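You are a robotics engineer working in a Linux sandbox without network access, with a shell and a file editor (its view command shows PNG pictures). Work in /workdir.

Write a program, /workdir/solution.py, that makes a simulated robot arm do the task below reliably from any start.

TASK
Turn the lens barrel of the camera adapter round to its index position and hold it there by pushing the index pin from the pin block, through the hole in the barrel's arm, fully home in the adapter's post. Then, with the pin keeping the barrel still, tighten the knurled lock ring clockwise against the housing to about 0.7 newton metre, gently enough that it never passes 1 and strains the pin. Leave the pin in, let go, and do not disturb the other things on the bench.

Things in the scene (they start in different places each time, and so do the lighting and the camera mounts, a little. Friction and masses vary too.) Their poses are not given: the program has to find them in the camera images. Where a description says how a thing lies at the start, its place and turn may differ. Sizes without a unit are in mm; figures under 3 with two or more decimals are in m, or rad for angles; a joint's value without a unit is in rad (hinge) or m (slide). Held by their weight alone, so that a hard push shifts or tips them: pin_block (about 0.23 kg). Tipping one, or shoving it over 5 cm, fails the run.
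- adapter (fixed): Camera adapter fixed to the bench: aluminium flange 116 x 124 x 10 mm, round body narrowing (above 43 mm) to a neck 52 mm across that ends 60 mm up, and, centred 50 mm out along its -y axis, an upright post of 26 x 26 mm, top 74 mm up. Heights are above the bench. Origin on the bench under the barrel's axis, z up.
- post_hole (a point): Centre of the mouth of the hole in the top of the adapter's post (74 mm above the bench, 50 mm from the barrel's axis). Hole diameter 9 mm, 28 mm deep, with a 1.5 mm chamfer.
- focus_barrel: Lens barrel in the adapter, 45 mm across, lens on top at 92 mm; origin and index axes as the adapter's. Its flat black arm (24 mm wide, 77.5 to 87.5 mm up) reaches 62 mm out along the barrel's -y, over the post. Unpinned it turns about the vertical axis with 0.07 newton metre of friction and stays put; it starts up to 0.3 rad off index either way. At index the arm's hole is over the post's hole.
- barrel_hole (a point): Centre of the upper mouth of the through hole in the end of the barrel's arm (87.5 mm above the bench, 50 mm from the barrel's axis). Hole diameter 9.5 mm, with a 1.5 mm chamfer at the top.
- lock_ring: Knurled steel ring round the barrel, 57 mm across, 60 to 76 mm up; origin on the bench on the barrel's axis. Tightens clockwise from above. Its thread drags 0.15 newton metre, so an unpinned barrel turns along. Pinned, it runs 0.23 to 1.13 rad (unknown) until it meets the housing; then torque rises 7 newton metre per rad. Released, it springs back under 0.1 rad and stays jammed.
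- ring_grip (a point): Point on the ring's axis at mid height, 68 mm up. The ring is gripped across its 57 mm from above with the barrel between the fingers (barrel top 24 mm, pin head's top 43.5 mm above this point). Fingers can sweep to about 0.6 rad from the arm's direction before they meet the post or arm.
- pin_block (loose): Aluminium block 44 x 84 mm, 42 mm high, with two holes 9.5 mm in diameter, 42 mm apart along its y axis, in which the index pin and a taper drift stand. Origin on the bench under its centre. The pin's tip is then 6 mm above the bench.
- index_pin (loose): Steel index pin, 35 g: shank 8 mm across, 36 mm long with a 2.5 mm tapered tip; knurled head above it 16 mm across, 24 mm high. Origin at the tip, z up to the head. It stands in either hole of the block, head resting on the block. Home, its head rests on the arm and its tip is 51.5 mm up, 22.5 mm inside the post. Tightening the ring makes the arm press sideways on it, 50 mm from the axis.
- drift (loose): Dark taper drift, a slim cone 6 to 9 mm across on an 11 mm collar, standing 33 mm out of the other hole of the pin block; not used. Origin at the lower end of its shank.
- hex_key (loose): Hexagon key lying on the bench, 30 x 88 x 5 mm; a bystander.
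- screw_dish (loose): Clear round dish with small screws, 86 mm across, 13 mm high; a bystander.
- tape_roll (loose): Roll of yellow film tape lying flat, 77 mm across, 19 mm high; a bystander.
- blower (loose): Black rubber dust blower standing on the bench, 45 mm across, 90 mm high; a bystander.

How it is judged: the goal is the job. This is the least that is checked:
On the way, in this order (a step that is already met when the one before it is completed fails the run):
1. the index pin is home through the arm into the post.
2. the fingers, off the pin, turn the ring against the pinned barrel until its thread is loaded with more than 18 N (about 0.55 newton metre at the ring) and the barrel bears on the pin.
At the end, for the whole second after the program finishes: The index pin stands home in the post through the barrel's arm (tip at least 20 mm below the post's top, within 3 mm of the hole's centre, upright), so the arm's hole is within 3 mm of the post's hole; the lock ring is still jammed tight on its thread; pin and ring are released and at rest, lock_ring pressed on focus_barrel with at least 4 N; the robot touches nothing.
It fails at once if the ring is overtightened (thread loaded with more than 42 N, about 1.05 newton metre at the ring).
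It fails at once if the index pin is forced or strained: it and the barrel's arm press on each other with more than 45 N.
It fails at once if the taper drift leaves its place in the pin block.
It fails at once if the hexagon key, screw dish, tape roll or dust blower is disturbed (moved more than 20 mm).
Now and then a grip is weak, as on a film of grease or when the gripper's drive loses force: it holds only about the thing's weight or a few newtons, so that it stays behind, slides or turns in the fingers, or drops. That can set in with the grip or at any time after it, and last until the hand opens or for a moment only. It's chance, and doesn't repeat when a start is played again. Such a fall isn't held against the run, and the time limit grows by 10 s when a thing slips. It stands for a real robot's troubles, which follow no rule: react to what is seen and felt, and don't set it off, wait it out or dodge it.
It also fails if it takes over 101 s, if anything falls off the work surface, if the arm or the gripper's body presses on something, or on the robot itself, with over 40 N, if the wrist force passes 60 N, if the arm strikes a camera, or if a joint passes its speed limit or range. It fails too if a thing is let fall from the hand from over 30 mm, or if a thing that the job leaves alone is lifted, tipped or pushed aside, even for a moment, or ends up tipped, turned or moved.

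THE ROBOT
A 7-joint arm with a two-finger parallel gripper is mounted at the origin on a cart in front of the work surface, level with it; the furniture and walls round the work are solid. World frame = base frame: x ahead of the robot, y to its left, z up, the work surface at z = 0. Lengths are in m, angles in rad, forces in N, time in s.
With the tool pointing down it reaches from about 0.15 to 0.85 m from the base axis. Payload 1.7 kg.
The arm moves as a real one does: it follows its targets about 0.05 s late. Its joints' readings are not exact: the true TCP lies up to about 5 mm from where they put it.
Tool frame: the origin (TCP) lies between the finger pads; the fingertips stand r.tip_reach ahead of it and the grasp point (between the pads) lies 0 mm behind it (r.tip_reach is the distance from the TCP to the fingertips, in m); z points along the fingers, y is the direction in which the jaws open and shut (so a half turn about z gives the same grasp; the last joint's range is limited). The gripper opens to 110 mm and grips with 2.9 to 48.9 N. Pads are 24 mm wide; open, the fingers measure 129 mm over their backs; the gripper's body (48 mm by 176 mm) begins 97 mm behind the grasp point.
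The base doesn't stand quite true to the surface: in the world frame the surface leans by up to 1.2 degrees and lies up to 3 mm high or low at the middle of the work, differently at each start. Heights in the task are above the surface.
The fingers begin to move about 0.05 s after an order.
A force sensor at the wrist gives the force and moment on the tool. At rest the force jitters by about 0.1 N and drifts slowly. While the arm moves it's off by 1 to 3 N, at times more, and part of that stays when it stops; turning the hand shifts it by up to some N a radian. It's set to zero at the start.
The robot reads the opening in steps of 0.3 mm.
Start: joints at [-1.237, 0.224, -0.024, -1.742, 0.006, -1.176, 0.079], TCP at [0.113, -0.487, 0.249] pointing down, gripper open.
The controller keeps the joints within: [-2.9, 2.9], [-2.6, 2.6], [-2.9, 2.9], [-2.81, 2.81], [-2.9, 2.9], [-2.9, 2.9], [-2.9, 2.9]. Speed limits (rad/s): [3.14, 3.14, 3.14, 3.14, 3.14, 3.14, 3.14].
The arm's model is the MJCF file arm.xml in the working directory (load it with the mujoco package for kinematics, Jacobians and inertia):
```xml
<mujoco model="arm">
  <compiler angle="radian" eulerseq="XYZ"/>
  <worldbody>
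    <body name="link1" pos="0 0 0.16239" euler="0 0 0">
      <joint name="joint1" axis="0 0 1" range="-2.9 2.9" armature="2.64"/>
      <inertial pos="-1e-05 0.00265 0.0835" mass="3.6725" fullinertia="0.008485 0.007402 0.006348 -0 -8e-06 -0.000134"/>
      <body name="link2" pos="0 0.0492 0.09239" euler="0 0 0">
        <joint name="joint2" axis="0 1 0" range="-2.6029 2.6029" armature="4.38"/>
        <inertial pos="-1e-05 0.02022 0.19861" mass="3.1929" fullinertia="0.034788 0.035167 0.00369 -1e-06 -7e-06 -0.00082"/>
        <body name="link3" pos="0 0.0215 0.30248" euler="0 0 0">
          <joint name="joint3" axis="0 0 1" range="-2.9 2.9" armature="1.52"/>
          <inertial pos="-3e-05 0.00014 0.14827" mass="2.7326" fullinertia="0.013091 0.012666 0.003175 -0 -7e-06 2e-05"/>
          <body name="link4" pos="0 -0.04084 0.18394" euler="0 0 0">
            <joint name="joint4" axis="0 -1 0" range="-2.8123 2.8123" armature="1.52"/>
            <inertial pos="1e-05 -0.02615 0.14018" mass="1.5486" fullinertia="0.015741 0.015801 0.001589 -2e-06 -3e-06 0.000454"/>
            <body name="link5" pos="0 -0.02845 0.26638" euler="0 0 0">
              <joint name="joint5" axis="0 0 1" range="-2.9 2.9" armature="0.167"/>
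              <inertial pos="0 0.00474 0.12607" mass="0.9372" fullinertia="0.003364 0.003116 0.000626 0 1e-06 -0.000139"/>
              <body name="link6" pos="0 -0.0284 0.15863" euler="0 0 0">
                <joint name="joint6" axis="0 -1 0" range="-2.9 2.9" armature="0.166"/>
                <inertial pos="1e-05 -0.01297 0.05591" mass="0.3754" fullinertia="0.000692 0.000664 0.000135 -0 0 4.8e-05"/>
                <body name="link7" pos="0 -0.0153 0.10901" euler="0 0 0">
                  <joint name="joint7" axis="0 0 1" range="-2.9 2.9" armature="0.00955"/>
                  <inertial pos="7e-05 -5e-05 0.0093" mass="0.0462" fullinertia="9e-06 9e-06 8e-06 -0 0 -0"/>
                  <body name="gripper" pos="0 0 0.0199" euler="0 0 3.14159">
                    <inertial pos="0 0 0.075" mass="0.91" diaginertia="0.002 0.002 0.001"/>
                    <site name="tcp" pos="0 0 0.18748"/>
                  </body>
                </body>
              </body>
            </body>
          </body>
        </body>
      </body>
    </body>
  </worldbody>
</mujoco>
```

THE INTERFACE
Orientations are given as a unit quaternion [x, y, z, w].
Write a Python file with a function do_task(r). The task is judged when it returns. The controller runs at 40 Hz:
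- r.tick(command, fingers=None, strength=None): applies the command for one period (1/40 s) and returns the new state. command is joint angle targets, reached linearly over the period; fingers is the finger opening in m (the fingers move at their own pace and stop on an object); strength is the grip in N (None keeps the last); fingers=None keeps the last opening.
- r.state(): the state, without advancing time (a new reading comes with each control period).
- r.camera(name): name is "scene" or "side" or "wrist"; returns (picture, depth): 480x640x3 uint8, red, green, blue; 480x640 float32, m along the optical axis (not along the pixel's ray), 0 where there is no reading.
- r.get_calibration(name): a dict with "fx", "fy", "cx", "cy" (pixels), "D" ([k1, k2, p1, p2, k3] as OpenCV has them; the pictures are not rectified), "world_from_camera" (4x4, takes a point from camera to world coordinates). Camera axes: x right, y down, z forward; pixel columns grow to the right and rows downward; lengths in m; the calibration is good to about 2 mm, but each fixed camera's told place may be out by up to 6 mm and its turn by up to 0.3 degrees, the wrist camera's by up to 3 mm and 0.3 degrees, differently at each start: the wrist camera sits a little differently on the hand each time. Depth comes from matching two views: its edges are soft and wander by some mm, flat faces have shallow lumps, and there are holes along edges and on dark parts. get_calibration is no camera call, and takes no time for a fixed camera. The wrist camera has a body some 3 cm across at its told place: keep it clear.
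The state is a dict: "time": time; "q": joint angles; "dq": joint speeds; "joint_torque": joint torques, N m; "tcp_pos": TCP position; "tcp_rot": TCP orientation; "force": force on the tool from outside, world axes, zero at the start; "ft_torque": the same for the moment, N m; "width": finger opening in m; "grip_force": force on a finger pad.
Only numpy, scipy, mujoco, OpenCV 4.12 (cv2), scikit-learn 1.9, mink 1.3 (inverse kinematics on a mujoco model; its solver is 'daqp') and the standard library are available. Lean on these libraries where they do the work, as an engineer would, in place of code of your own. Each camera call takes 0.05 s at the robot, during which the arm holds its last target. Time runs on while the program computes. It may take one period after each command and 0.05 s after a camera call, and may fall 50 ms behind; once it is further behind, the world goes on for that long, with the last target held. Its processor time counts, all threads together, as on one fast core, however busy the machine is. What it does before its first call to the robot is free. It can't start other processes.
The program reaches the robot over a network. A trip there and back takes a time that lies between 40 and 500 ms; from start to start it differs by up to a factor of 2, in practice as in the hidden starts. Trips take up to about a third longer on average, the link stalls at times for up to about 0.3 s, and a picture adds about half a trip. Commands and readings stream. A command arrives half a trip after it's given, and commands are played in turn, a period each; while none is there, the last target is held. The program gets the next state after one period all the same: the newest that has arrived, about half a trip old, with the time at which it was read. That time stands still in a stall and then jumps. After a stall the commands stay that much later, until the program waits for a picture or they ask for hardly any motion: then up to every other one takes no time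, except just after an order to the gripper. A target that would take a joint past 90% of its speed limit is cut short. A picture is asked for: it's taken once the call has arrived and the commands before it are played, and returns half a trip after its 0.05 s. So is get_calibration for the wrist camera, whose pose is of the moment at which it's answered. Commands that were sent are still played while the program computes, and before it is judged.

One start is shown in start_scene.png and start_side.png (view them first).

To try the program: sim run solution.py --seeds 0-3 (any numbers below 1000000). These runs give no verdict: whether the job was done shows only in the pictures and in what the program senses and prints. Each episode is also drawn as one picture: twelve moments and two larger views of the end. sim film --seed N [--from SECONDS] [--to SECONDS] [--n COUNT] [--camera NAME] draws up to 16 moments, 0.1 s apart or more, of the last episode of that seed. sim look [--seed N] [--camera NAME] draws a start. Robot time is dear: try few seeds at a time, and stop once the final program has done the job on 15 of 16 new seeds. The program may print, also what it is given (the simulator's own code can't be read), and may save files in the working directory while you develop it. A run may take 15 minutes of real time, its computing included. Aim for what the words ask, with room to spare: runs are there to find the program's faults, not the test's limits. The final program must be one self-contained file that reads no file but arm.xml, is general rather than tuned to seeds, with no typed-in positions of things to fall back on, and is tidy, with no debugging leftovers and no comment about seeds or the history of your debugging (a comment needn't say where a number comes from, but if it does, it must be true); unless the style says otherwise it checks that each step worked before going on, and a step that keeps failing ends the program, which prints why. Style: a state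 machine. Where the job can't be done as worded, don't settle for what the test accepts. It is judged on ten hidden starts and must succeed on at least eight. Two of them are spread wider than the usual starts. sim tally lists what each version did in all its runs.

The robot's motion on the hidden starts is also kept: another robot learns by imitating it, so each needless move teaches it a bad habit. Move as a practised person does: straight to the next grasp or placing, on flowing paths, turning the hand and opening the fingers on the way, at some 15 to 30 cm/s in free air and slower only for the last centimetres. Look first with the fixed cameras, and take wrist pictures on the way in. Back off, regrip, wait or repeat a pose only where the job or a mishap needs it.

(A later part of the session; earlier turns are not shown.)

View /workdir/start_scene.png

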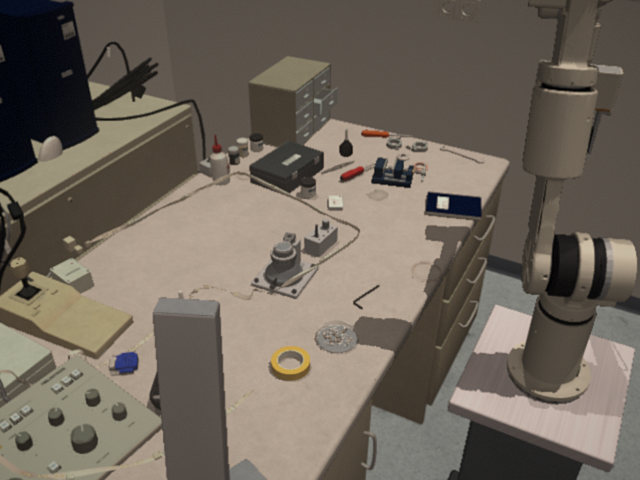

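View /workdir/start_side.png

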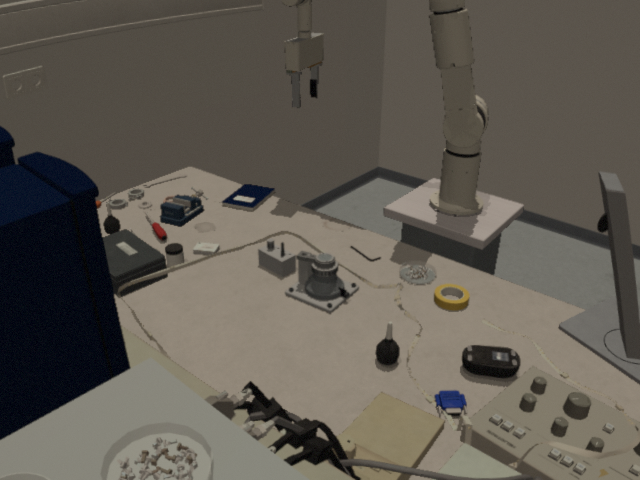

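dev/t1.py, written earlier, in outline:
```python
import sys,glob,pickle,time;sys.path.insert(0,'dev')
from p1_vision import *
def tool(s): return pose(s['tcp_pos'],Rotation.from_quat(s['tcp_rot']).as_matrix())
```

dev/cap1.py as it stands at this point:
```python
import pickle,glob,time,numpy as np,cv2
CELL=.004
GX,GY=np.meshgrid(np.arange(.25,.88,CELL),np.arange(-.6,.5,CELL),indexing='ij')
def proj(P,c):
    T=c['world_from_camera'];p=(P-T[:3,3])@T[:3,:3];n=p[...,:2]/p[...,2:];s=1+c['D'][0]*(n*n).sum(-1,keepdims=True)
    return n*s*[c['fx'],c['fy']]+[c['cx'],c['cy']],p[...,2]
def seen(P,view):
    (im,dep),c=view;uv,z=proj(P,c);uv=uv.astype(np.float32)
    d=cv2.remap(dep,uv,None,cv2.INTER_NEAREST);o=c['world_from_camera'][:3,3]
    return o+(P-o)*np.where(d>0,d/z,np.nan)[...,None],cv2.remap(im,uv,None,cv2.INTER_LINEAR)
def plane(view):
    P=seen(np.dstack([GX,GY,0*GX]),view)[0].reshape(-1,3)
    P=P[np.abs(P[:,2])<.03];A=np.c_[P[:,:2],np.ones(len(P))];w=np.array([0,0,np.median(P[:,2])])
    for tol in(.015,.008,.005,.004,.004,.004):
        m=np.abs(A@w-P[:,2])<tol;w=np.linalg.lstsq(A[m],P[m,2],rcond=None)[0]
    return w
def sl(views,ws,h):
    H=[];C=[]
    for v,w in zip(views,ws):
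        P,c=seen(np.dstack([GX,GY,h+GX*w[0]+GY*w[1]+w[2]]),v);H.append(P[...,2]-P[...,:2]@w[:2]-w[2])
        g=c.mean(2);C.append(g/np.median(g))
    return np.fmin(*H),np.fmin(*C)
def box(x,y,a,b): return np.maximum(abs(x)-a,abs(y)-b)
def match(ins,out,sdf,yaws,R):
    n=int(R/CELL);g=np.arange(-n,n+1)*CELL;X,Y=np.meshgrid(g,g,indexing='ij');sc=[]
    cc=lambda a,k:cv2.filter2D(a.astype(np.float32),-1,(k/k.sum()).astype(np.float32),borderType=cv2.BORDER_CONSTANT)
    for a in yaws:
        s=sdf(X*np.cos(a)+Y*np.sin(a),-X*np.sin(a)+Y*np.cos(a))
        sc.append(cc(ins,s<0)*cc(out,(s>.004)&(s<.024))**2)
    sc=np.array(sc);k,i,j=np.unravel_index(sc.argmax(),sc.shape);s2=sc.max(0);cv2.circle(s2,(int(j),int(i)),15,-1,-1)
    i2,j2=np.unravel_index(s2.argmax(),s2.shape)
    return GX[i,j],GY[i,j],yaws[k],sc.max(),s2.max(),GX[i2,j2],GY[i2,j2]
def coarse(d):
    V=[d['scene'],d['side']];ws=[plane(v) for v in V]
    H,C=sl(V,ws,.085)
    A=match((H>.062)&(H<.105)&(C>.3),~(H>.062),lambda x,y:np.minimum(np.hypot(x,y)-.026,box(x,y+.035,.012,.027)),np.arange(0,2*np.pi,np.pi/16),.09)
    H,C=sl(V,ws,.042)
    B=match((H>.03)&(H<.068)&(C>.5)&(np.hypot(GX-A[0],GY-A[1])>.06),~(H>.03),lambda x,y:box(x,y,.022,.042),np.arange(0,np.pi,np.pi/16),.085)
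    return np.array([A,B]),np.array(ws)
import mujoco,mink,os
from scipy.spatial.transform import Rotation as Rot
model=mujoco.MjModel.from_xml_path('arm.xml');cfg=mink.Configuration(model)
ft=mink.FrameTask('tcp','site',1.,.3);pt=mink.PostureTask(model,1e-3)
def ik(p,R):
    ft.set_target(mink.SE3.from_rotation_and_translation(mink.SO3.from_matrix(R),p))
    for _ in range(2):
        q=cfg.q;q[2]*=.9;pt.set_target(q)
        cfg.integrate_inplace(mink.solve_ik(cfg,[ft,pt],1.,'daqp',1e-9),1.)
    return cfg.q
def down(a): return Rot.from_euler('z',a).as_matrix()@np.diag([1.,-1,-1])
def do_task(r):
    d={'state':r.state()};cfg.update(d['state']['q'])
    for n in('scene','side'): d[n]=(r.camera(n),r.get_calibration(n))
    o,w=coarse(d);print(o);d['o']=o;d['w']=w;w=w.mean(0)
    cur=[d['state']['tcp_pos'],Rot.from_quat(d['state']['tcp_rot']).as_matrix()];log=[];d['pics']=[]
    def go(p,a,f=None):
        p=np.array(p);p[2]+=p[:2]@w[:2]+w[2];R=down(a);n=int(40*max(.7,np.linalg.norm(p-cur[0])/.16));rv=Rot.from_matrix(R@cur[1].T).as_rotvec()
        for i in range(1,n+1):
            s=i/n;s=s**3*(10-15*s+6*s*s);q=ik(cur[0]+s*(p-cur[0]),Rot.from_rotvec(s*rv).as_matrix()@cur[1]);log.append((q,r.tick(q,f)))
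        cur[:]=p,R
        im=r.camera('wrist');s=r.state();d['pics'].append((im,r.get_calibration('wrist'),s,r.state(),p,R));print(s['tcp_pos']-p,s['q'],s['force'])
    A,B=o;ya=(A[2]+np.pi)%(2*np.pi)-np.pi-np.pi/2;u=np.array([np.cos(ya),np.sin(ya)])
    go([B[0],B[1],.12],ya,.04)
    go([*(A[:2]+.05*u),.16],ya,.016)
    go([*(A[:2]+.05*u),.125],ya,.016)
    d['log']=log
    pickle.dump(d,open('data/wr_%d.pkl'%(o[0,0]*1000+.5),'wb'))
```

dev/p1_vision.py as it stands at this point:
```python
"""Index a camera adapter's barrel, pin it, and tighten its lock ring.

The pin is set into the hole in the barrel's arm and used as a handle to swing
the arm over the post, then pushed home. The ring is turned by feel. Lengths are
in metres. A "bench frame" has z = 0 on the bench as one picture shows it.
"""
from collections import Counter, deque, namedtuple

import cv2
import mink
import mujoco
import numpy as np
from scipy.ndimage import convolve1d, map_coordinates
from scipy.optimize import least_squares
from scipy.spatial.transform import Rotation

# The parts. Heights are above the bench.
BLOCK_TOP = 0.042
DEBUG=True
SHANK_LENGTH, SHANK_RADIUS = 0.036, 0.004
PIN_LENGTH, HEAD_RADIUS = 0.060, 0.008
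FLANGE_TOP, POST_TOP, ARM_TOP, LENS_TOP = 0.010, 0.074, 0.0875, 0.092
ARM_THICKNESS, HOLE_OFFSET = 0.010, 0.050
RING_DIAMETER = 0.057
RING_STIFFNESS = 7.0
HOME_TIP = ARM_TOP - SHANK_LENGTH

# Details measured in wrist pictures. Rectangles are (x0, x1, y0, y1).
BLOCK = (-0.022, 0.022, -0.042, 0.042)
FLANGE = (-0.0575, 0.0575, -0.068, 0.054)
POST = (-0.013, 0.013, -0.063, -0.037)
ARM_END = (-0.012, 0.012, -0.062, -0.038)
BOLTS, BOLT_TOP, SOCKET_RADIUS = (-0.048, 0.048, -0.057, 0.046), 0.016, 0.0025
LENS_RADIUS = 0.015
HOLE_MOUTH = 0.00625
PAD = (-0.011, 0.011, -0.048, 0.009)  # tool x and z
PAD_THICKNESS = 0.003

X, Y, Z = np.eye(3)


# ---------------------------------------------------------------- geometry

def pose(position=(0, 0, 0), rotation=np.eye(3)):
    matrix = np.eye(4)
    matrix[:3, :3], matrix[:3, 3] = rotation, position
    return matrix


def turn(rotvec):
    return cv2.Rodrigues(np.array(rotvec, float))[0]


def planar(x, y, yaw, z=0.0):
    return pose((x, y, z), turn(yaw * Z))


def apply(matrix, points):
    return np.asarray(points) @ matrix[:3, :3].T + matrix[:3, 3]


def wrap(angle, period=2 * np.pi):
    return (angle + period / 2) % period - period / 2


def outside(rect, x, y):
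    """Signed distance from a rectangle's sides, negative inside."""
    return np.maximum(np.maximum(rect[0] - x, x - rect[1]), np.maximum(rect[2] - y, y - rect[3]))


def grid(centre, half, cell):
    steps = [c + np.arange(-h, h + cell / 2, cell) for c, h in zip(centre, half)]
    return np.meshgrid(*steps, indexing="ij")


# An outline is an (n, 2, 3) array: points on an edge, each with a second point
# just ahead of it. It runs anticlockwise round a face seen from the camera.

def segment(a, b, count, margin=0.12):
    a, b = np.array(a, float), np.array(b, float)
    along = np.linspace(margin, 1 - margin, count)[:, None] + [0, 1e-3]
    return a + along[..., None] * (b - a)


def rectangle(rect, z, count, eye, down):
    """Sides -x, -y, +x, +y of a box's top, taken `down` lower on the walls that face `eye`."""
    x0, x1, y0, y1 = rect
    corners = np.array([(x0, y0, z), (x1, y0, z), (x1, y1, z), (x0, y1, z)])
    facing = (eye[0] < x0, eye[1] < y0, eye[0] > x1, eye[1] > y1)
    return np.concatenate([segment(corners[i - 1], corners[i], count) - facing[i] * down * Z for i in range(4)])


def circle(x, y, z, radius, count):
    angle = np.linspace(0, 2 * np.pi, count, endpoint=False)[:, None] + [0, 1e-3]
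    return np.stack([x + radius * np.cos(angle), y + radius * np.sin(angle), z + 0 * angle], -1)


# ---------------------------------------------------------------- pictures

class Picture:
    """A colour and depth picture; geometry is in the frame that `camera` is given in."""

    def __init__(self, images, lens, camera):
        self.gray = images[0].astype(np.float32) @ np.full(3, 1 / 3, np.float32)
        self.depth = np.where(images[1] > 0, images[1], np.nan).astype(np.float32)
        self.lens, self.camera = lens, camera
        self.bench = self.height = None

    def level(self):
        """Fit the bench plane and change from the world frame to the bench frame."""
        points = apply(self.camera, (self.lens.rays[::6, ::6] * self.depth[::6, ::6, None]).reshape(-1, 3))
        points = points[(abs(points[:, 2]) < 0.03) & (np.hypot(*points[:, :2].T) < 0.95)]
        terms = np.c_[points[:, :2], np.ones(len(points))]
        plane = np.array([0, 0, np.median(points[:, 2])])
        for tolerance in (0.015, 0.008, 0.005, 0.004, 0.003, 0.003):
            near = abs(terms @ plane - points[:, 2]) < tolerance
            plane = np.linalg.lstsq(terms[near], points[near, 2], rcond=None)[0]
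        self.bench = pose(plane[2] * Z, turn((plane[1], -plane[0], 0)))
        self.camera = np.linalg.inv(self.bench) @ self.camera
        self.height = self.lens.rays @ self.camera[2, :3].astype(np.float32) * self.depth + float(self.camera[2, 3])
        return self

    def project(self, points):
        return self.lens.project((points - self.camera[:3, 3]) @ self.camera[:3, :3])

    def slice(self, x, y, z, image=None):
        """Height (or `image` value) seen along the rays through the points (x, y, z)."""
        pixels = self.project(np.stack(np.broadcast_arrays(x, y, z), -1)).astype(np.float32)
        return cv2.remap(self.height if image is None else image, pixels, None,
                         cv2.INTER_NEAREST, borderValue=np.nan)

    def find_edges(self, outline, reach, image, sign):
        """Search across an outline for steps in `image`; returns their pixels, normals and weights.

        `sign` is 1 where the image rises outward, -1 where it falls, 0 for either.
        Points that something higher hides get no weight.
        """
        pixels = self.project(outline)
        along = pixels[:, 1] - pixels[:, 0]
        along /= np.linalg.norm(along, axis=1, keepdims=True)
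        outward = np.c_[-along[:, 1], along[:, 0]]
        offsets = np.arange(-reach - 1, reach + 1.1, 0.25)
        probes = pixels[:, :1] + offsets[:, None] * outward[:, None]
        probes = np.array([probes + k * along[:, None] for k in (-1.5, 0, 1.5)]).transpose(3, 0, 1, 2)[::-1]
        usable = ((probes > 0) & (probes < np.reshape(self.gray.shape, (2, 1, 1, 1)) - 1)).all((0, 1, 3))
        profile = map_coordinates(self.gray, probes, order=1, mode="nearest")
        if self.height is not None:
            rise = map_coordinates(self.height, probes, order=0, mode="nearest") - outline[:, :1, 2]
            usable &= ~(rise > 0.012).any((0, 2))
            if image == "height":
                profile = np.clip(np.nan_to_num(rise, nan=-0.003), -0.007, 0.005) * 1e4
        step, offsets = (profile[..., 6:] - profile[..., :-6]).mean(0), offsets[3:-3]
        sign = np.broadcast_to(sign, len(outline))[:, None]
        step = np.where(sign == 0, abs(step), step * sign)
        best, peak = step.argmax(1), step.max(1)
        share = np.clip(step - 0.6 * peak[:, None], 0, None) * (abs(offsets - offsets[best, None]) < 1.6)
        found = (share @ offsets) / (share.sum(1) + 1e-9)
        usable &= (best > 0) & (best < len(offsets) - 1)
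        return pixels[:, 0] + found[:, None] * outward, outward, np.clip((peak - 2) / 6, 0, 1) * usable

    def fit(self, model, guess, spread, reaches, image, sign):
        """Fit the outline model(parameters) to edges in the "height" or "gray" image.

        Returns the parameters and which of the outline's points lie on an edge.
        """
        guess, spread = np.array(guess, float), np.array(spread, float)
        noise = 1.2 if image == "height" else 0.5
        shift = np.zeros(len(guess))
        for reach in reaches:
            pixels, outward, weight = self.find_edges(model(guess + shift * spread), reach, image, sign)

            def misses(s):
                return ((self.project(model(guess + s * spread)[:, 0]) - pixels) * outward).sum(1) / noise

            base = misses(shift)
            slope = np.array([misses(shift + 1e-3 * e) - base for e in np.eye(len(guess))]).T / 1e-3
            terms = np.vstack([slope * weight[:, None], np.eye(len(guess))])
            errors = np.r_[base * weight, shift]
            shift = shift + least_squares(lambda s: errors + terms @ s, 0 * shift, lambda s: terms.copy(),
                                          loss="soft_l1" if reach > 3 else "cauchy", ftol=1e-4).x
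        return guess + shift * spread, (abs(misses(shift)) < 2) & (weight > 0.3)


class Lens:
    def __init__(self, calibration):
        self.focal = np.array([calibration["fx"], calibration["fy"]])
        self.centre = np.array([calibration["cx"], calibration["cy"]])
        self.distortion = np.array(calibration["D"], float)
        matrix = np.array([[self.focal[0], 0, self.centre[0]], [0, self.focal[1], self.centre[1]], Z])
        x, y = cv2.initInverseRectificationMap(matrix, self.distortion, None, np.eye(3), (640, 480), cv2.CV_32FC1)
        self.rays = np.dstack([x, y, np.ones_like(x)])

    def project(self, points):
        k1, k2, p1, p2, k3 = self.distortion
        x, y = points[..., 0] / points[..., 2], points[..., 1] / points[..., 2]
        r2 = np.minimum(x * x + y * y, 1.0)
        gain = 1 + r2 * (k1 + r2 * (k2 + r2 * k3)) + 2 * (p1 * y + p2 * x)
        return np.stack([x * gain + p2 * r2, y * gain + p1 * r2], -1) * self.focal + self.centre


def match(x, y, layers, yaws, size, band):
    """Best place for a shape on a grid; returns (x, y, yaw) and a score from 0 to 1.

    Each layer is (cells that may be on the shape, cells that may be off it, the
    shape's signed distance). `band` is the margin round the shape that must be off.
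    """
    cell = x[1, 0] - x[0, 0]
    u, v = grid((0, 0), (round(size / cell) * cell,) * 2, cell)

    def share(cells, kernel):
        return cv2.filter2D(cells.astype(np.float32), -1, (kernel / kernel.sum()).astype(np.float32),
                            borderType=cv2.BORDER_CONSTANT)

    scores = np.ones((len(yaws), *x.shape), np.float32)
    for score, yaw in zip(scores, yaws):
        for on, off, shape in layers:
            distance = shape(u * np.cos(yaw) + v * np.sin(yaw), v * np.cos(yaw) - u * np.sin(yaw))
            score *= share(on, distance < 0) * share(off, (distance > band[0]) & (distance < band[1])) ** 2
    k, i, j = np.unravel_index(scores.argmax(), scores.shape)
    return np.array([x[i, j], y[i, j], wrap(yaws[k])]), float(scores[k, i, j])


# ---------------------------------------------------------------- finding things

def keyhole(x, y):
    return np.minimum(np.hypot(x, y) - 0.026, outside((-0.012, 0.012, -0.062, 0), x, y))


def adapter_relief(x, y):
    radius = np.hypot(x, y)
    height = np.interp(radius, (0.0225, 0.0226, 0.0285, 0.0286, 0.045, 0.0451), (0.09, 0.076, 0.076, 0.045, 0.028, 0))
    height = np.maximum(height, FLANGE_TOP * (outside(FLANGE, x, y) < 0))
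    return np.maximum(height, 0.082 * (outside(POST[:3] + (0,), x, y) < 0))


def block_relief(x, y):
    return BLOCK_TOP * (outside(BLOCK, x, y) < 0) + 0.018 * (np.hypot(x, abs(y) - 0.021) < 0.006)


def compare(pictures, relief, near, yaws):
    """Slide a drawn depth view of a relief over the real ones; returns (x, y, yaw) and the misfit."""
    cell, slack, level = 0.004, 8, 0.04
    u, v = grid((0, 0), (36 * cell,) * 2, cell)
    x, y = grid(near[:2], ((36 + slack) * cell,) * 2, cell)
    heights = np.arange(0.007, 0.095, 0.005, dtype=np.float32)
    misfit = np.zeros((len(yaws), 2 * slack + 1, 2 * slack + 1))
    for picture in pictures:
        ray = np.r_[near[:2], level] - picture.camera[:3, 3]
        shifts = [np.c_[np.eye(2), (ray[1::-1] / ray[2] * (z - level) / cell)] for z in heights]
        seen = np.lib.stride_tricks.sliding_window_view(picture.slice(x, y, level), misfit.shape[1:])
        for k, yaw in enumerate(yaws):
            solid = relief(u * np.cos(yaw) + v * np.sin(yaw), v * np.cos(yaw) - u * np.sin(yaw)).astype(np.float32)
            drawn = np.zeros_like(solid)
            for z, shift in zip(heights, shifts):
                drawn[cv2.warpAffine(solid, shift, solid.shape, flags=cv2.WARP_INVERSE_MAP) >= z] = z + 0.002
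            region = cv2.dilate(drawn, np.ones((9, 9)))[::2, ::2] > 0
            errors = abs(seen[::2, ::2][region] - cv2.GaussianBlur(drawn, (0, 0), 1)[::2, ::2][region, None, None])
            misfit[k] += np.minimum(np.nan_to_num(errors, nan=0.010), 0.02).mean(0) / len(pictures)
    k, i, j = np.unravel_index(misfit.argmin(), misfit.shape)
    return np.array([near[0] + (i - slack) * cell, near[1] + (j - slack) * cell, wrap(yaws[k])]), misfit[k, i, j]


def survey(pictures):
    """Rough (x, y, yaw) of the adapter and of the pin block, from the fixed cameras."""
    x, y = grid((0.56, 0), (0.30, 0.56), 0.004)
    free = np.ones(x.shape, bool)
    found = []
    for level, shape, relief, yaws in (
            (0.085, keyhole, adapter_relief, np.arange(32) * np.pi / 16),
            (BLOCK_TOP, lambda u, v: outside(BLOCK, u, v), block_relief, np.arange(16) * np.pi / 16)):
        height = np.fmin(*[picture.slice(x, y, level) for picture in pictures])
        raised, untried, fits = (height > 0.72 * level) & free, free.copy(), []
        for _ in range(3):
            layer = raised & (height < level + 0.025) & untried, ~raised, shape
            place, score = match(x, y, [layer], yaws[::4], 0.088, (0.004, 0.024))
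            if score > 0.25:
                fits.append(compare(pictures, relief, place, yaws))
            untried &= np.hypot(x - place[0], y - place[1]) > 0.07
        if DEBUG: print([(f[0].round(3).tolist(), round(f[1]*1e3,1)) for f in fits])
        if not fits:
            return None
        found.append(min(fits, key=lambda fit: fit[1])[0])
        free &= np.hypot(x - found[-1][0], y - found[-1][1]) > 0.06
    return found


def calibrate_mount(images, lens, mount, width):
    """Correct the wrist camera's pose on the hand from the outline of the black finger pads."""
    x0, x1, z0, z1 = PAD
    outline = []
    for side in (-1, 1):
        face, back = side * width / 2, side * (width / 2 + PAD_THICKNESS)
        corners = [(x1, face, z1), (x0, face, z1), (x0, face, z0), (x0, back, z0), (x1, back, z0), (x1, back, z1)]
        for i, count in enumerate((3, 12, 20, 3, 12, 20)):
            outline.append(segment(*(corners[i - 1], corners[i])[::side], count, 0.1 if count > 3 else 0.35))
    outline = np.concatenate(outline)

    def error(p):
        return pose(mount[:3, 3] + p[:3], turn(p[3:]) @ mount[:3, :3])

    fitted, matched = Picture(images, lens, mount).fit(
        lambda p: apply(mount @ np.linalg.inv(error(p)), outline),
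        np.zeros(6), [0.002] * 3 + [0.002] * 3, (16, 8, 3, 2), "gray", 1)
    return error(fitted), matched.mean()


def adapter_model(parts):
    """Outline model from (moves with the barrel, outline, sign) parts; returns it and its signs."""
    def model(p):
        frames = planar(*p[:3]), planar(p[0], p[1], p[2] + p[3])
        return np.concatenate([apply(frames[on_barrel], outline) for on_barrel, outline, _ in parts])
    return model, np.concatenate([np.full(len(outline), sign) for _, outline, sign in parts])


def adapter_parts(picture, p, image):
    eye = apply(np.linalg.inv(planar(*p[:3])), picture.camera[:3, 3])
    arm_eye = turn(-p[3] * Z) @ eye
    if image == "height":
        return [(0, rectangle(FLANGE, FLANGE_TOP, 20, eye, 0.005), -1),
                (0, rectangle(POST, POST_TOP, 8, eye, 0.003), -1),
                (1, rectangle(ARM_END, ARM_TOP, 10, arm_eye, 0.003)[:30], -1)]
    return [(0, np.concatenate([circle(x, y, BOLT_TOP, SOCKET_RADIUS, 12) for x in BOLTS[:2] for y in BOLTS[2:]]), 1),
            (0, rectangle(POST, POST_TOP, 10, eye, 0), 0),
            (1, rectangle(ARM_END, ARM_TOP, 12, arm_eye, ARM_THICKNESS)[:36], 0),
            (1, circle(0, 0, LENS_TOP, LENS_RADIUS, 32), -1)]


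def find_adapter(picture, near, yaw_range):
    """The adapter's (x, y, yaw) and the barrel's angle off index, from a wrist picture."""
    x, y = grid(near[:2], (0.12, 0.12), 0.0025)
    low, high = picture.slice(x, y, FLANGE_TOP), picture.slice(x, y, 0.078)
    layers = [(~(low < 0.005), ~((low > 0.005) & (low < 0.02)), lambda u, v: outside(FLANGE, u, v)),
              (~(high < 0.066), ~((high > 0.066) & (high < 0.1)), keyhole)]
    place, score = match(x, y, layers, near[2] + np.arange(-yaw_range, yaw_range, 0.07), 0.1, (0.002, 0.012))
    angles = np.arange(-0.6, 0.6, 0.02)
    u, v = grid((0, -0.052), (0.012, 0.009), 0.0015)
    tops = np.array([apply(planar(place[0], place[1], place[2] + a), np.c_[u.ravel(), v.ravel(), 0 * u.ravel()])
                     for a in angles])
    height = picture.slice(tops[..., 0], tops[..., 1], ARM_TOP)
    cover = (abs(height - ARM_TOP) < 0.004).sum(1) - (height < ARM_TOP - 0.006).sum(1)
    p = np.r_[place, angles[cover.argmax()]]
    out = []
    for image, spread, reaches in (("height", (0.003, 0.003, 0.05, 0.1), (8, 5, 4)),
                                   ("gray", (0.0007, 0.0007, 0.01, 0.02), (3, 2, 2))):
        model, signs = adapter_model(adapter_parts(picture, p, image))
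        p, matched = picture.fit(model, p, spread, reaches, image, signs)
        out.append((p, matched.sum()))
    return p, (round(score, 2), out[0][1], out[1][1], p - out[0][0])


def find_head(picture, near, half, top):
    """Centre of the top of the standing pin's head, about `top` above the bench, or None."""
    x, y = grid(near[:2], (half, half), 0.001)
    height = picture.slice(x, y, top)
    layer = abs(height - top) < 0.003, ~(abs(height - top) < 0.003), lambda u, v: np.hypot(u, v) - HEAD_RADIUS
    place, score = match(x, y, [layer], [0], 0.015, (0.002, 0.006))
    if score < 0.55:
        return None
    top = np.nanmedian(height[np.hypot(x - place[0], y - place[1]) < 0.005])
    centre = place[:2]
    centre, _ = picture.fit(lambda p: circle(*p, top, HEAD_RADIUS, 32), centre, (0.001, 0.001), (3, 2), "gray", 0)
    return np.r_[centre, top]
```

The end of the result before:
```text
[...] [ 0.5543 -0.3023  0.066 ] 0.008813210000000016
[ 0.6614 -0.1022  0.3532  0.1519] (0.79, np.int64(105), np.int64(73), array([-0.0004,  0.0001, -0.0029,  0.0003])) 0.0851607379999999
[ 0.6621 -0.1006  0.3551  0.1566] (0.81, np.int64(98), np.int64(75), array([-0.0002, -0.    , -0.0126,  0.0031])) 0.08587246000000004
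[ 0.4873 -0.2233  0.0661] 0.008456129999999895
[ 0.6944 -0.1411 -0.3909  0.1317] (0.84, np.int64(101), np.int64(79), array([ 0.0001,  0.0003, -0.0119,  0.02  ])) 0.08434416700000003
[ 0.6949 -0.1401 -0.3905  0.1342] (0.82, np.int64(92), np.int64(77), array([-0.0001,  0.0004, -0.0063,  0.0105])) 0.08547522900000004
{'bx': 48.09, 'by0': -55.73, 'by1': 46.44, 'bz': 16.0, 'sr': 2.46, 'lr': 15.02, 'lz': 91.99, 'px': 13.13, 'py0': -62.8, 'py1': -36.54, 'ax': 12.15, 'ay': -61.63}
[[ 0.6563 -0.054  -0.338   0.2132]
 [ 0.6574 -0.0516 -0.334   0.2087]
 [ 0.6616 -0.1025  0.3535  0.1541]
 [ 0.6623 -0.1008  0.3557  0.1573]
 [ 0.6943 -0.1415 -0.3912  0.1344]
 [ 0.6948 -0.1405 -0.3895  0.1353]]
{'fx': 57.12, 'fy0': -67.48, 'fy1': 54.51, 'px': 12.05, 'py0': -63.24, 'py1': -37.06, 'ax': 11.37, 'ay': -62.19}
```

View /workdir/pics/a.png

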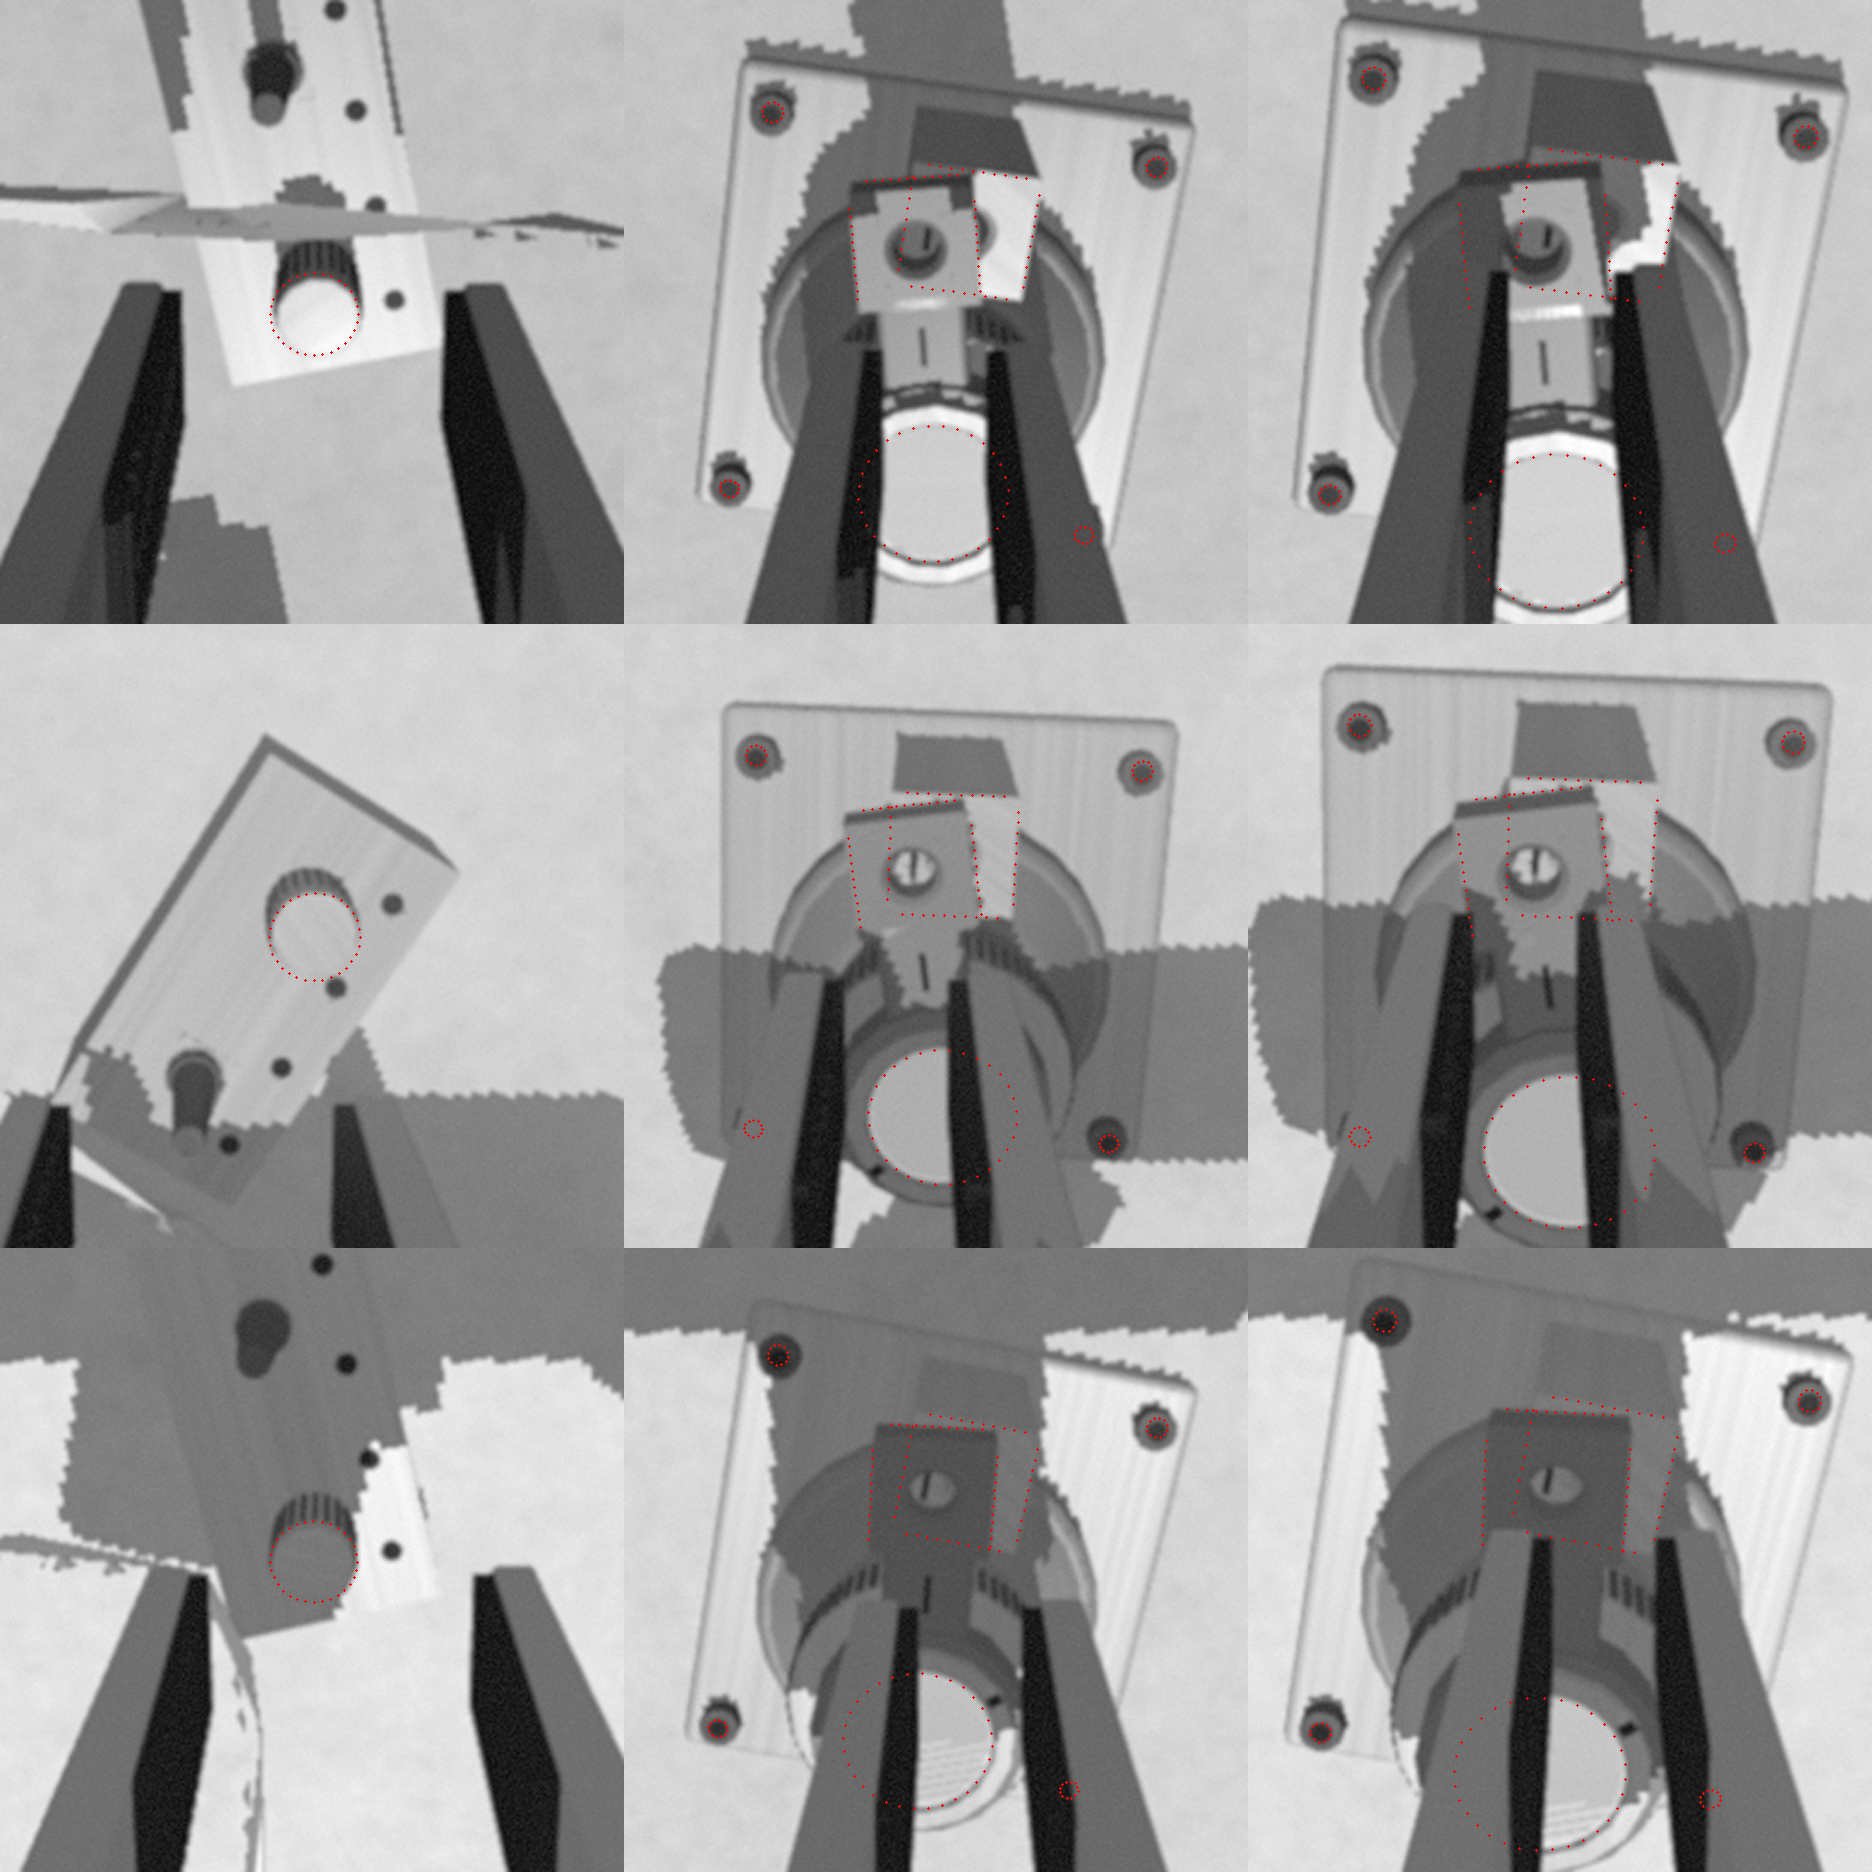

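```bash
cd /workdir; export OMP_NUM_THREADS=1 OPENBLAS_NUM_THREADS=1
sed -i 's/(-0.048, 0.048, -0.057, 0.046)/(-0.048, 0.048, -0.056, 0.046)/; s/FLANGE = (-0.0575, 0.0575, -0.068, 0.054)/FLANGE = (-0.057, 0.057, -0.0675, 0.055)/' dev/p1_vision.py
python - <<'E'
s=open('dev/cap1.py').read()
s=s.replace("q=cfg.q;q[2]*=.9;","q=cfg.q;q[2]=-.024;")
s=s.replace("def go(p,a,f=None):","def go(p,a,f=None,pic=True):").replace("max(.7,","max(.5,").replace("        im=r.camera('wrist')","        if not pic: return\n        im=r.camera('wrist')").replace("r.get_calibration('wrist'),s,r.state(),p,R));print(s['tcp_pos']-p,s['q'],s['force'])","None,s,r.state(),p,R))")
a=s.index("    go([B[0]");b=s.index("    d['log']")
s=s[:a]+'''    c=np.array([*(A[:2]+.03*u),.16]);go(c,ya,.08)
    for v in ([0,.02,0],[0,-.02,0],[.02,0,0],[-.02,0,0],[0,0,.02],[0,0,-.02],[0,.02,0]):
        go(c+v,ya,pic=False);go(c,ya)
    go(c,ya)
    go(c-[0,0,.035],ya)
    go(c,ya+.3)
'''+s[b:].replace('data/wr_','data/bl_')
open('dev/cap2.py','w').write(s)
E
sim run dev/cap2.py --seeds 2 | tail -5
cat > dev/bl.py <<'E'
from t1 import *
np.set_printoptions(precision=2)
d0=pickle.load(open('data/fix_3_975.pkl','rb'));L=Lens(d0['wrist'][1]);M=np.linalg.inv(tool(d0['state']))@d0['wrist'][1]['world_from_camera'];M,_=calibrate_mount(d0['wrist'][0],L,M,.11)
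d=pickle.load(open(glob.glob('data/bl_*')[0],'rb'));q0=d['pics'][0][2]['q']
for im,_,s,_,p,R in d['pics']:
    pic=Picture(im,L,tool(s)@M).level();a,e=find_adapter(pic,d['o'][0][:3],.5);T=pic.bench@planar(*a[:3],.08)
    print(T[:3,3]*1e3,T[:2,2]*1e3,a[2:]*1e3,e[1:3],(s['tcp_pos']-p)*1e3,(s['q']-q0)*1e3)
E
python dev/bl.py
```

```text
      -0.104     ]
     [ 0.594      -0.24        0.          0.57530153  0.28909692  0.778
       0.452     ]]
seed 2 drawn, picture: /workdir/pics/film_12_2.png
1 run
[656.89 -55.14  78.77] [-5.54 -9.76] [-333.58  213.21] (np.int64(113), np.int64(107)) [-0.09 -0.14  0.08] [0. 0. 0. 0. 0. 0. 0.]
[656.66 -55.24  78.4 ] [-4.59 -9.87] [-333.16  213.45] (np.int64(111), np.int64(112)) [-0.17 -0.78  0.06] [-1.08 -0.11  0.01 -0.22  0.22  0.31 -0.03]
[657.03 -55.01  78.93] [-5.92 -9.58] [-333.78  213.71] (np.int64(115), np.int64(112)) [ 0.17  0.8  -0.01] [ 1.37  0.4  -0.01  0.46  0.2  -0.14 -0.06]
[657.06 -55.16  78.81] [-6.12 -9.59] [-332.93  213.17] (np.int64(114), np.int64(110)) [-0.46  0.14  0.51] [ 0.3  -1.25 -0.   -1.02  0.21 -0.05  0.08]
[656.7  -55.11  78.7 ] [-4.73 -9.83] [-333.22  213.36] (np.int64(114), np.int64(111)) [ 0.42 -0.74 -0.47] [-0.59  1.68 -0.    1.38 -0.66  0.12 -0.11]
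[657.02 -55.1   78.7 ] [-5.7  -9.81] [-332.54  212.61] (np.int64(110), np.int64(109)) [-0.48 -0.06 -0.87] [ 0.14  1.2   0.   -0.46 -0.14 -0.15  0.04]
[656.67 -55.15  78.74] [-4.87 -9.6 ] [-334.14  213.88] (np.int64(112), np.int64(109)) [0.28 0.34 0.56] [ 0.14 -0.57  0.38  0.41  0.64  0.14 -0.14]
[656.61 -55.22  78.32] [-4.49 -9.79] [-332.91  213.79] (np.int64(115), np.int64(110)) [-0.2  -0.96  0.05] [-1.16 -0.04 -0.05 -0.18 -0.14  0.23 -0.05]
[656.88 -55.12  78.76] [-5.32 -9.75] [-332.99  213.41] (np.int64(112), np.int64(108)) [-0.01 -0.11  0.03] [ 0.17  0.18 -0.06  0.14 -0.17  0.06 -0.05]
[657.33 -54.92  79.76] [-7.49 -9.52] [-332.69  212.19] (np.int64(103), np.int64(127)) [-0.67 -0.02 -0.91] [  0.18  35.67  -0.03 -33.73   1.48  67.46  -1.11]
[656.09 -55.78  78.84] [-4.18 -9.35] [-328.88  207.51] (np.int64(111), np.int64(95)) [1.   0.6  1.28] [   0.37   -1.24    1.07    1.18   -0.34    0.62 -300.01]
```

```bash
cd /workdir; export OMP_NUM_THREADS=1 OPENBLAS_NUM_THREADS=1; cat >> dev/bl.py <<'E'
print()
for f in ('data/bl_658.pkl','data/wr_658.pkl'):
  d=pickle.load(open(f,'rb'))
  for im,_,s,s2,p,R in d['pics'][(f[5]=='w'):]:
    pic=Picture(im,L,tool(s)@M).level();a,e=find_adapter(pic,d['o'][0][:3],.5);T=pic.bench@planar(*a[:3],.08)
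    last=[l[1]['time'] for l in d['log'] if l[1]['time']<s['time']][-1]
    print(T[:3,3]*1e3,T[:2,2]*1e3,a[2:]*1e3,s['joint_torque'],s['dq']*1e3,s['time']-last)
for q,s in d['log'][-75:]: print('%.3f'%s['time'],q[[0,2,4]]*1e3,s['q'][[0,2,4]]*1e3,s['joint_torque'][[0,2,4]])
E
python dev/bl.py | tail -90
```

```text
[656.09 -55.78  78.84] [-4.18 -9.35] [-328.88  207.51] (np.int64(111), np.int64(95)) [1.   0.6  1.28] [   0.37   -1.24    1.07    1.18   -0.34    0.62 -300.01]

[656.89 -55.14  78.77] [-5.54 -9.76] [-333.58  213.21] [  1.42 -27.83  -3.56  11.49  -0.1   -0.34   0.07] [ 0.97 -0.53  1.21 -1.54  0.73  1.82  0.69] 0.5499999999999998
[656.66 -55.24  78.4 ] [-4.59 -9.87] [-333.16  213.45] [  1.21 -27.91  -3.    11.65  -0.33  -0.35  -0.07] [-0.3   1.2  -0.69 -0.26 -0.74 -2.46  0.07] 0.5500000000000007
[657.03 -55.01  78.93] [-5.92 -9.58] [-333.78  213.71] [ -2.52 -33.77  -2.4    8.46  -0.67   0.32   0.07] [ 1.09 -0.92 -1.27  0.86 -0.18  0.86  0.73] 0.6083999999999996
[657.06 -55.16  78.81] [-6.12 -9.59] [-332.93  213.17] [  0.68 -27.54  -1.61  11.48  -0.6    0.32  -0.09] [-0.04  1.22  0.48  0.45 -0.79 -1.66 -1.27] 0.5916999999999994
[656.7  -55.11  78.7 ] [-4.73 -9.83] [-333.22  213.36] [  0.43 -34.06  -0.94   8.54  -0.28  -0.35   0.07] [-0.75 -1.14 -0.58 -1.61  0.63 -0.24  5.4 ] 0.5583000000000009
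[657.02 -55.1   78.7 ] [-5.7  -9.81] [-332.54  212.61] [  1.46 -32.63  -0.32  10.44  -0.33   0.36  -0.08] [-0.36 -1.04  0.54  0.29  0.27  1.23 -0.78] 0.6417000000000002
[656.67 -55.15  78.74] [-4.87 -9.6 ] [-334.14  213.88] [  1.73 -29.67  -1.73  10.38  -0.86  -0.32   0.08] [ 1.06 -1.    0.51  0.43 -6.65 -1.    0.14] 0.6499999999999986
[656.61 -55.22  78.32] [-4.49 -9.79] [-332.91  213.79] [  1.67 -27.97  -2.87  11.54  -0.47  -0.34  -0.08] [ 0.75  1.87 -1.6   2.82 -0.54 -0.26 -0.94] 0.6082999999999998
[656.88 -55.12  78.76] [-5.32 -9.75] [-332.99  213.41] [  1.38 -27.91  -2.24  11.53  -0.12  -0.35  -0.08] [-0.54  0.09 -0.65  0.05 -0.85 -0.88  0.11] 0.5916999999999994
[657.33 -54.92  79.76] [-7.49 -9.52] [-332.69  212.19] [  1.65 -34.29  -1.85  11.22  -0.18   0.3   -0.07] [ 0.27 -5.64 -0.3   2.75  1.42  1.38 -0.53] 0.6417000000000002
[656.09 -55.78  78.84] [-4.18 -9.35] [-328.88  207.51] [  0.35 -27.65  -3.62   8.84  -0.07  -0.34  -0.07] [-0.83  7.05 -1.97 -0.62 -0.17 -2.86  0.3 ] 0.6000000000000014
[656.16 -57.26  78.06] [-3.85 -8.72] [-336.26  214.65] [ -2.12 -27.79  -3.2   10.43  -0.12  -0.31   0.07] [-4.76  0.93 -0.1   0.52  4.95  0.17  0.31] 0.5999999999999996
[656.93 -54.94  78.77] [-5.64 -9.66] [-333.    207.74] [  1.35 -33.45  -3.52   9.39  -0.12   0.32  -0.07] [-0.21 -0.33  0.19 -0.02  1.83  0.92  0.47] 0.5749999999999993
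4.525 [-320.92    3.44   -2.35] [-343.93    9.74   -6.28] [ 0.36 -3.52 -0.1 ]
4.550 [-320.49    3.18   -2.17] [-341.28    9.2    -5.99] [ 0.39 -3.53 -0.09]
4.575 [-320.14    2.93   -2.01] [-338.82    8.69   -5.69] [ 0.4  -3.56 -0.11]
4.600 [-319.86    2.7    -1.85] [-336.53    8.2    -5.41] [ 0.42 -3.58 -0.1 ]
4.625 [-319.63    2.48   -1.7 ] [-334.48    7.74   -5.15] [ 0.44 -3.59 -0.11]
4.633 [-319.45    2.27   -1.56] [-333.81    7.58   -5.07] [ 0.48 -3.59 -0.11]
4.650 [-319.31    2.08   -1.42] [-332.57    7.31   -4.89] [ 0.47 -3.58 -0.1 ]
4.675 [-319.19    1.9    -1.3 ] [-330.81    6.91   -4.62] [ 0.5 -3.6 -0.1]
5.625 [-319.04    1.74   -1.19] [-319.26    1.75   -1.37] [ 1.32 -3.   -0.03]
5.658 [-318.69    1.6    -1.1 ] [-319.2     1.74   -1.37] [ 1.3  -2.98 -0.03]
5.683 [-317.96    1.5    -1.03] [-319.18    1.72   -1.38] [ 1.32 -2.96 -0.02]
5.708 [-316.69    1.44   -0.99] [-319.14    1.74   -1.37] [ 1.32 -2.94 -0.02]
5.775 [-314.76    1.43   -0.98] [-319.09    1.74   -1.36] [ 1.34 -2.9  -0.  ]
5.800 [-312.09    1.47   -1.  ] [-319.1     1.75   -1.36] [ 1.35 -2.87 -0.01]
5.817 [-308.6     1.56   -1.06] [-319.1     1.74   -1.38] [ 1.35 -2.86 -0.  ]
5.842 [-304.26    1.7    -1.16] [-319.09    1.72   -1.35] [ 1.35 -2.84 -0.01]
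5.867 [-299.06    1.9    -1.29] [-319.09    1.73   -1.36] [ 1.35 -2.82 -0.  ]
5.892 [-292.99    2.15   -1.46] [-319.08    1.76   -1.36] [ 1.36 -2.8   0.01]
5.925 [-286.1     2.47   -1.66] [-319.07    1.76   -1.29] [ 1.36 -2.78 -0.07]
5.950 [-278.42    2.83   -1.9 ] [-319.11    1.74   -1.17] [ 1.37 -2.76 -0.09]
5.975 [-270.01    3.26   -2.18] [-319.1     1.72   -1.13] [ 1.36 -2.74 -0.09]
6.000 [-260.95    3.73   -2.48] [-319.08    1.75   -1.12] [ 1.81 -2.93 -0.07]
6.025 [-251.33    4.25   -2.82] [-319.09    1.72   -1.11] [ 1.5  -2.96 -0.07]
6.050 [-241.24    4.81   -3.17] [-319.05    1.75   -1.06] [ 1.28 -2.92 -0.08]
6.058 [-230.79    5.41   -3.55] [-318.99    1.74   -1.07] [ 1.25 -2.92 -0.09]
6.083 [-220.08    6.03   -3.94] [-318.94    1.74   -1.05] [ 1.85 -3.09 -0.07]
6.108 [-209.24    6.67   -4.34] [-318.77    1.74   -1.03] [ 2.67 -3.24 -0.05]
6.133 [-198.36    7.3    -4.73] [-318.38    1.71   -1.07] [ 3.51 -3.32 -0.03]
6.158 [-187.57    7.92   -5.11] [-317.52    1.65   -1.08] [ 4.28 -3.05 -0.02]
6.183 [-176.96    8.52   -5.47] [-316.12    1.51   -1.06] [ 5.08 -2.71 -0.01]
6.208 [-166.66    9.07   -5.81] [-314.05    1.33   -1.1 ] [ 5.77 -2.42 -0.03]
6.233 [-156.75    9.56   -6.1 ] [-311.15    1.22   -1.08] [ 6.35 -2.21 -0.06]
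6.250 [-147.32    9.97   -6.35] [-308.79    1.19   -1.09] [ 6.78 -2.12 -0.09]
6.275 [-138.46   10.31   -6.55] [-304.41    1.18   -1.1 ] [ 6.93 -1.78 -0.14]
6.300 [-130.24   10.54   -6.68] [-299.11    1.21   -1.09] [ 6.85 -1.31 -0.22]
6.333 [-122.72   10.67   -6.75] [-290.55    1.19   -1.09] [ 6.42 -0.54 -0.36]
6.358 [-115.94   10.69   -6.76] [-283.11    1.23   -1.1 ] [ 5.89  0.05 -0.48]
6.383 [-109.93   10.6    -6.69] [-274.89    1.22   -1.1 ] [ 5.3   0.64 -0.59]
6.417 [-104.73   10.4    -6.56] [-262.82    1.33   -1.08] [ 4.92  0.95 -0.76]
6.442 [-100.32   10.09   -6.36] [-253.12    1.63   -1.19] [ 4.42  0.82 -0.79]
6.467 [-96.7    9.68  -6.1 ] [-242.9     2.13   -1.45] [ 3.84  0.61 -0.77]
6.483 [-93.83   9.18  -5.78] [-235.88    2.53   -1.72] [ 3.38  0.45 -0.77]
6.508 [-91.66   8.62  -5.43] [-225.03    3.24   -2.06] [ 2.71  0.2  -0.79]
6.533 [-90.1    8.01  -5.04] [-213.98    4.02   -2.41] [ 2.02 -0.03 -0.81]
6.558 [-89.06   7.36  -4.64] [-202.86    4.79   -2.7 ] [ 1.32 -0.24 -0.84]
6.600 [-88.4    6.72  -4.23] [-184.37    6.1    -3.23] [ 0.14 -0.57 -0.88]
6.625 [-87.96   6.1   -3.84] [-173.53    6.82   -3.52] [-0.5  -0.75 -0.9 ]
7.558 [-87.6    5.54  -3.49] [-88.02   6.03  -3.96] [-2.22 -3.19 -0.1 ]
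7.583 [-87.26   5.02  -3.16] [-88.03   6.05  -3.98] [-2.21 -3.19 -0.11]
7.608 [-86.96   4.54  -2.86] [-88.06   6.03  -3.94] [-2.21 -3.19 -0.11]
7.633 [-86.67   4.1   -2.59] [-88.04   6.04  -3.92] [-2.22 -3.19 -0.11]
7.658 [-86.4    3.69  -2.33] [-88.04   6.07  -3.92] [-2.21 -3.19 -0.1 ]
7.683 [-86.16   3.3   -2.09] [-88.04   6.06  -3.91] [-2.22 -3.19 -0.1 ]
7.708 [-85.92   2.94  -1.87] [-88.01   6.06  -3.89] [-2.21 -3.2  -0.1 ]
7.733 [-85.71   2.61  -1.66] [-88.04   6.05  -3.92] [-2.22 -3.19 -0.11]
7.767 [-85.51   2.29  -1.47] [-88.01   6.05  -3.9 ] [-2.23 -3.2  -0.11]
7.792 [-85.32   2.    -1.29] [-88.05   6.04  -3.89] [-2.22 -3.2  -0.11]
7.817 [-85.15   1.74  -1.12] [-88.04   6.04  -3.89] [-2.21 -3.19 -0.11]
7.833 [-84.99   1.49  -0.97] [-88.02   6.04  -3.88] [-2.22 -3.19 -0.11]
7.858 [-84.85   1.27  -0.83] [-88.05   6.06  -3.88] [-2.22 -3.2  -0.11]
7.883 [-84.72   1.07  -0.7 ] [-88.05   6.05  -3.86] [-1.93 -3.38 -0.09]
7.908 [-84.61   0.89  -0.59] [-88.04   6.02  -3.79] [-0.73 -3.9  -0.07]
7.917 [-84.51   0.74  -0.49] [-88.     5.97  -3.7 ] [-0.39 -3.96 -0.08]
7.917 [-84.42   0.61  -0.41] [-88.     5.97  -3.7 ] [-0.39 -3.96 -0.08]
7.942 [-84.35   0.49  -0.33] [-88.02   5.7   -3.39] [ 0.47 -3.94 -0.12]
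7.967 [-84.28   0.39  -0.27] [-88.05   5.27  -3.07] [ 0.61 -3.44 -0.15]
7.992 [-84.23   0.31  -0.21] [-88.04   4.86  -2.91] [ 0.55 -3.17 -0.13]
8.058 [-84.19   0.25  -0.17] [-87.94   3.82  -2.48] [ 1.84 -3.32 -0.08]
8.083 [-84.16   0.2   -0.13] [-87.79   3.43  -2.3 ] [ 1.68 -3.24 -0.07]
8.083 [-84.13   0.16  -0.11] [-87.79   3.43  -2.3 ] [ 1.68 -3.24 -0.07]
8.108 [-84.11   0.13  -0.09] [-87.58   2.99  -2.06] [ 1.61 -3.2  -0.07]
8.133 [-84.1    0.11  -0.07] [-87.32   2.62  -1.83] [ 1.51 -3.2  -0.07]
8.158 [-84.09   0.09  -0.06] [-87.02   2.29  -1.6 ] [ 1.45 -3.23 -0.07]
8.208 [-84.08   0.08  -0.05] [-86.42   1.76  -1.2 ] [ 1.34 -3.32 -0.08]
8.233 [-84.08   0.07  -0.05] [-86.15   1.52  -1.03] [ 1.3  -3.36 -0.09]
```

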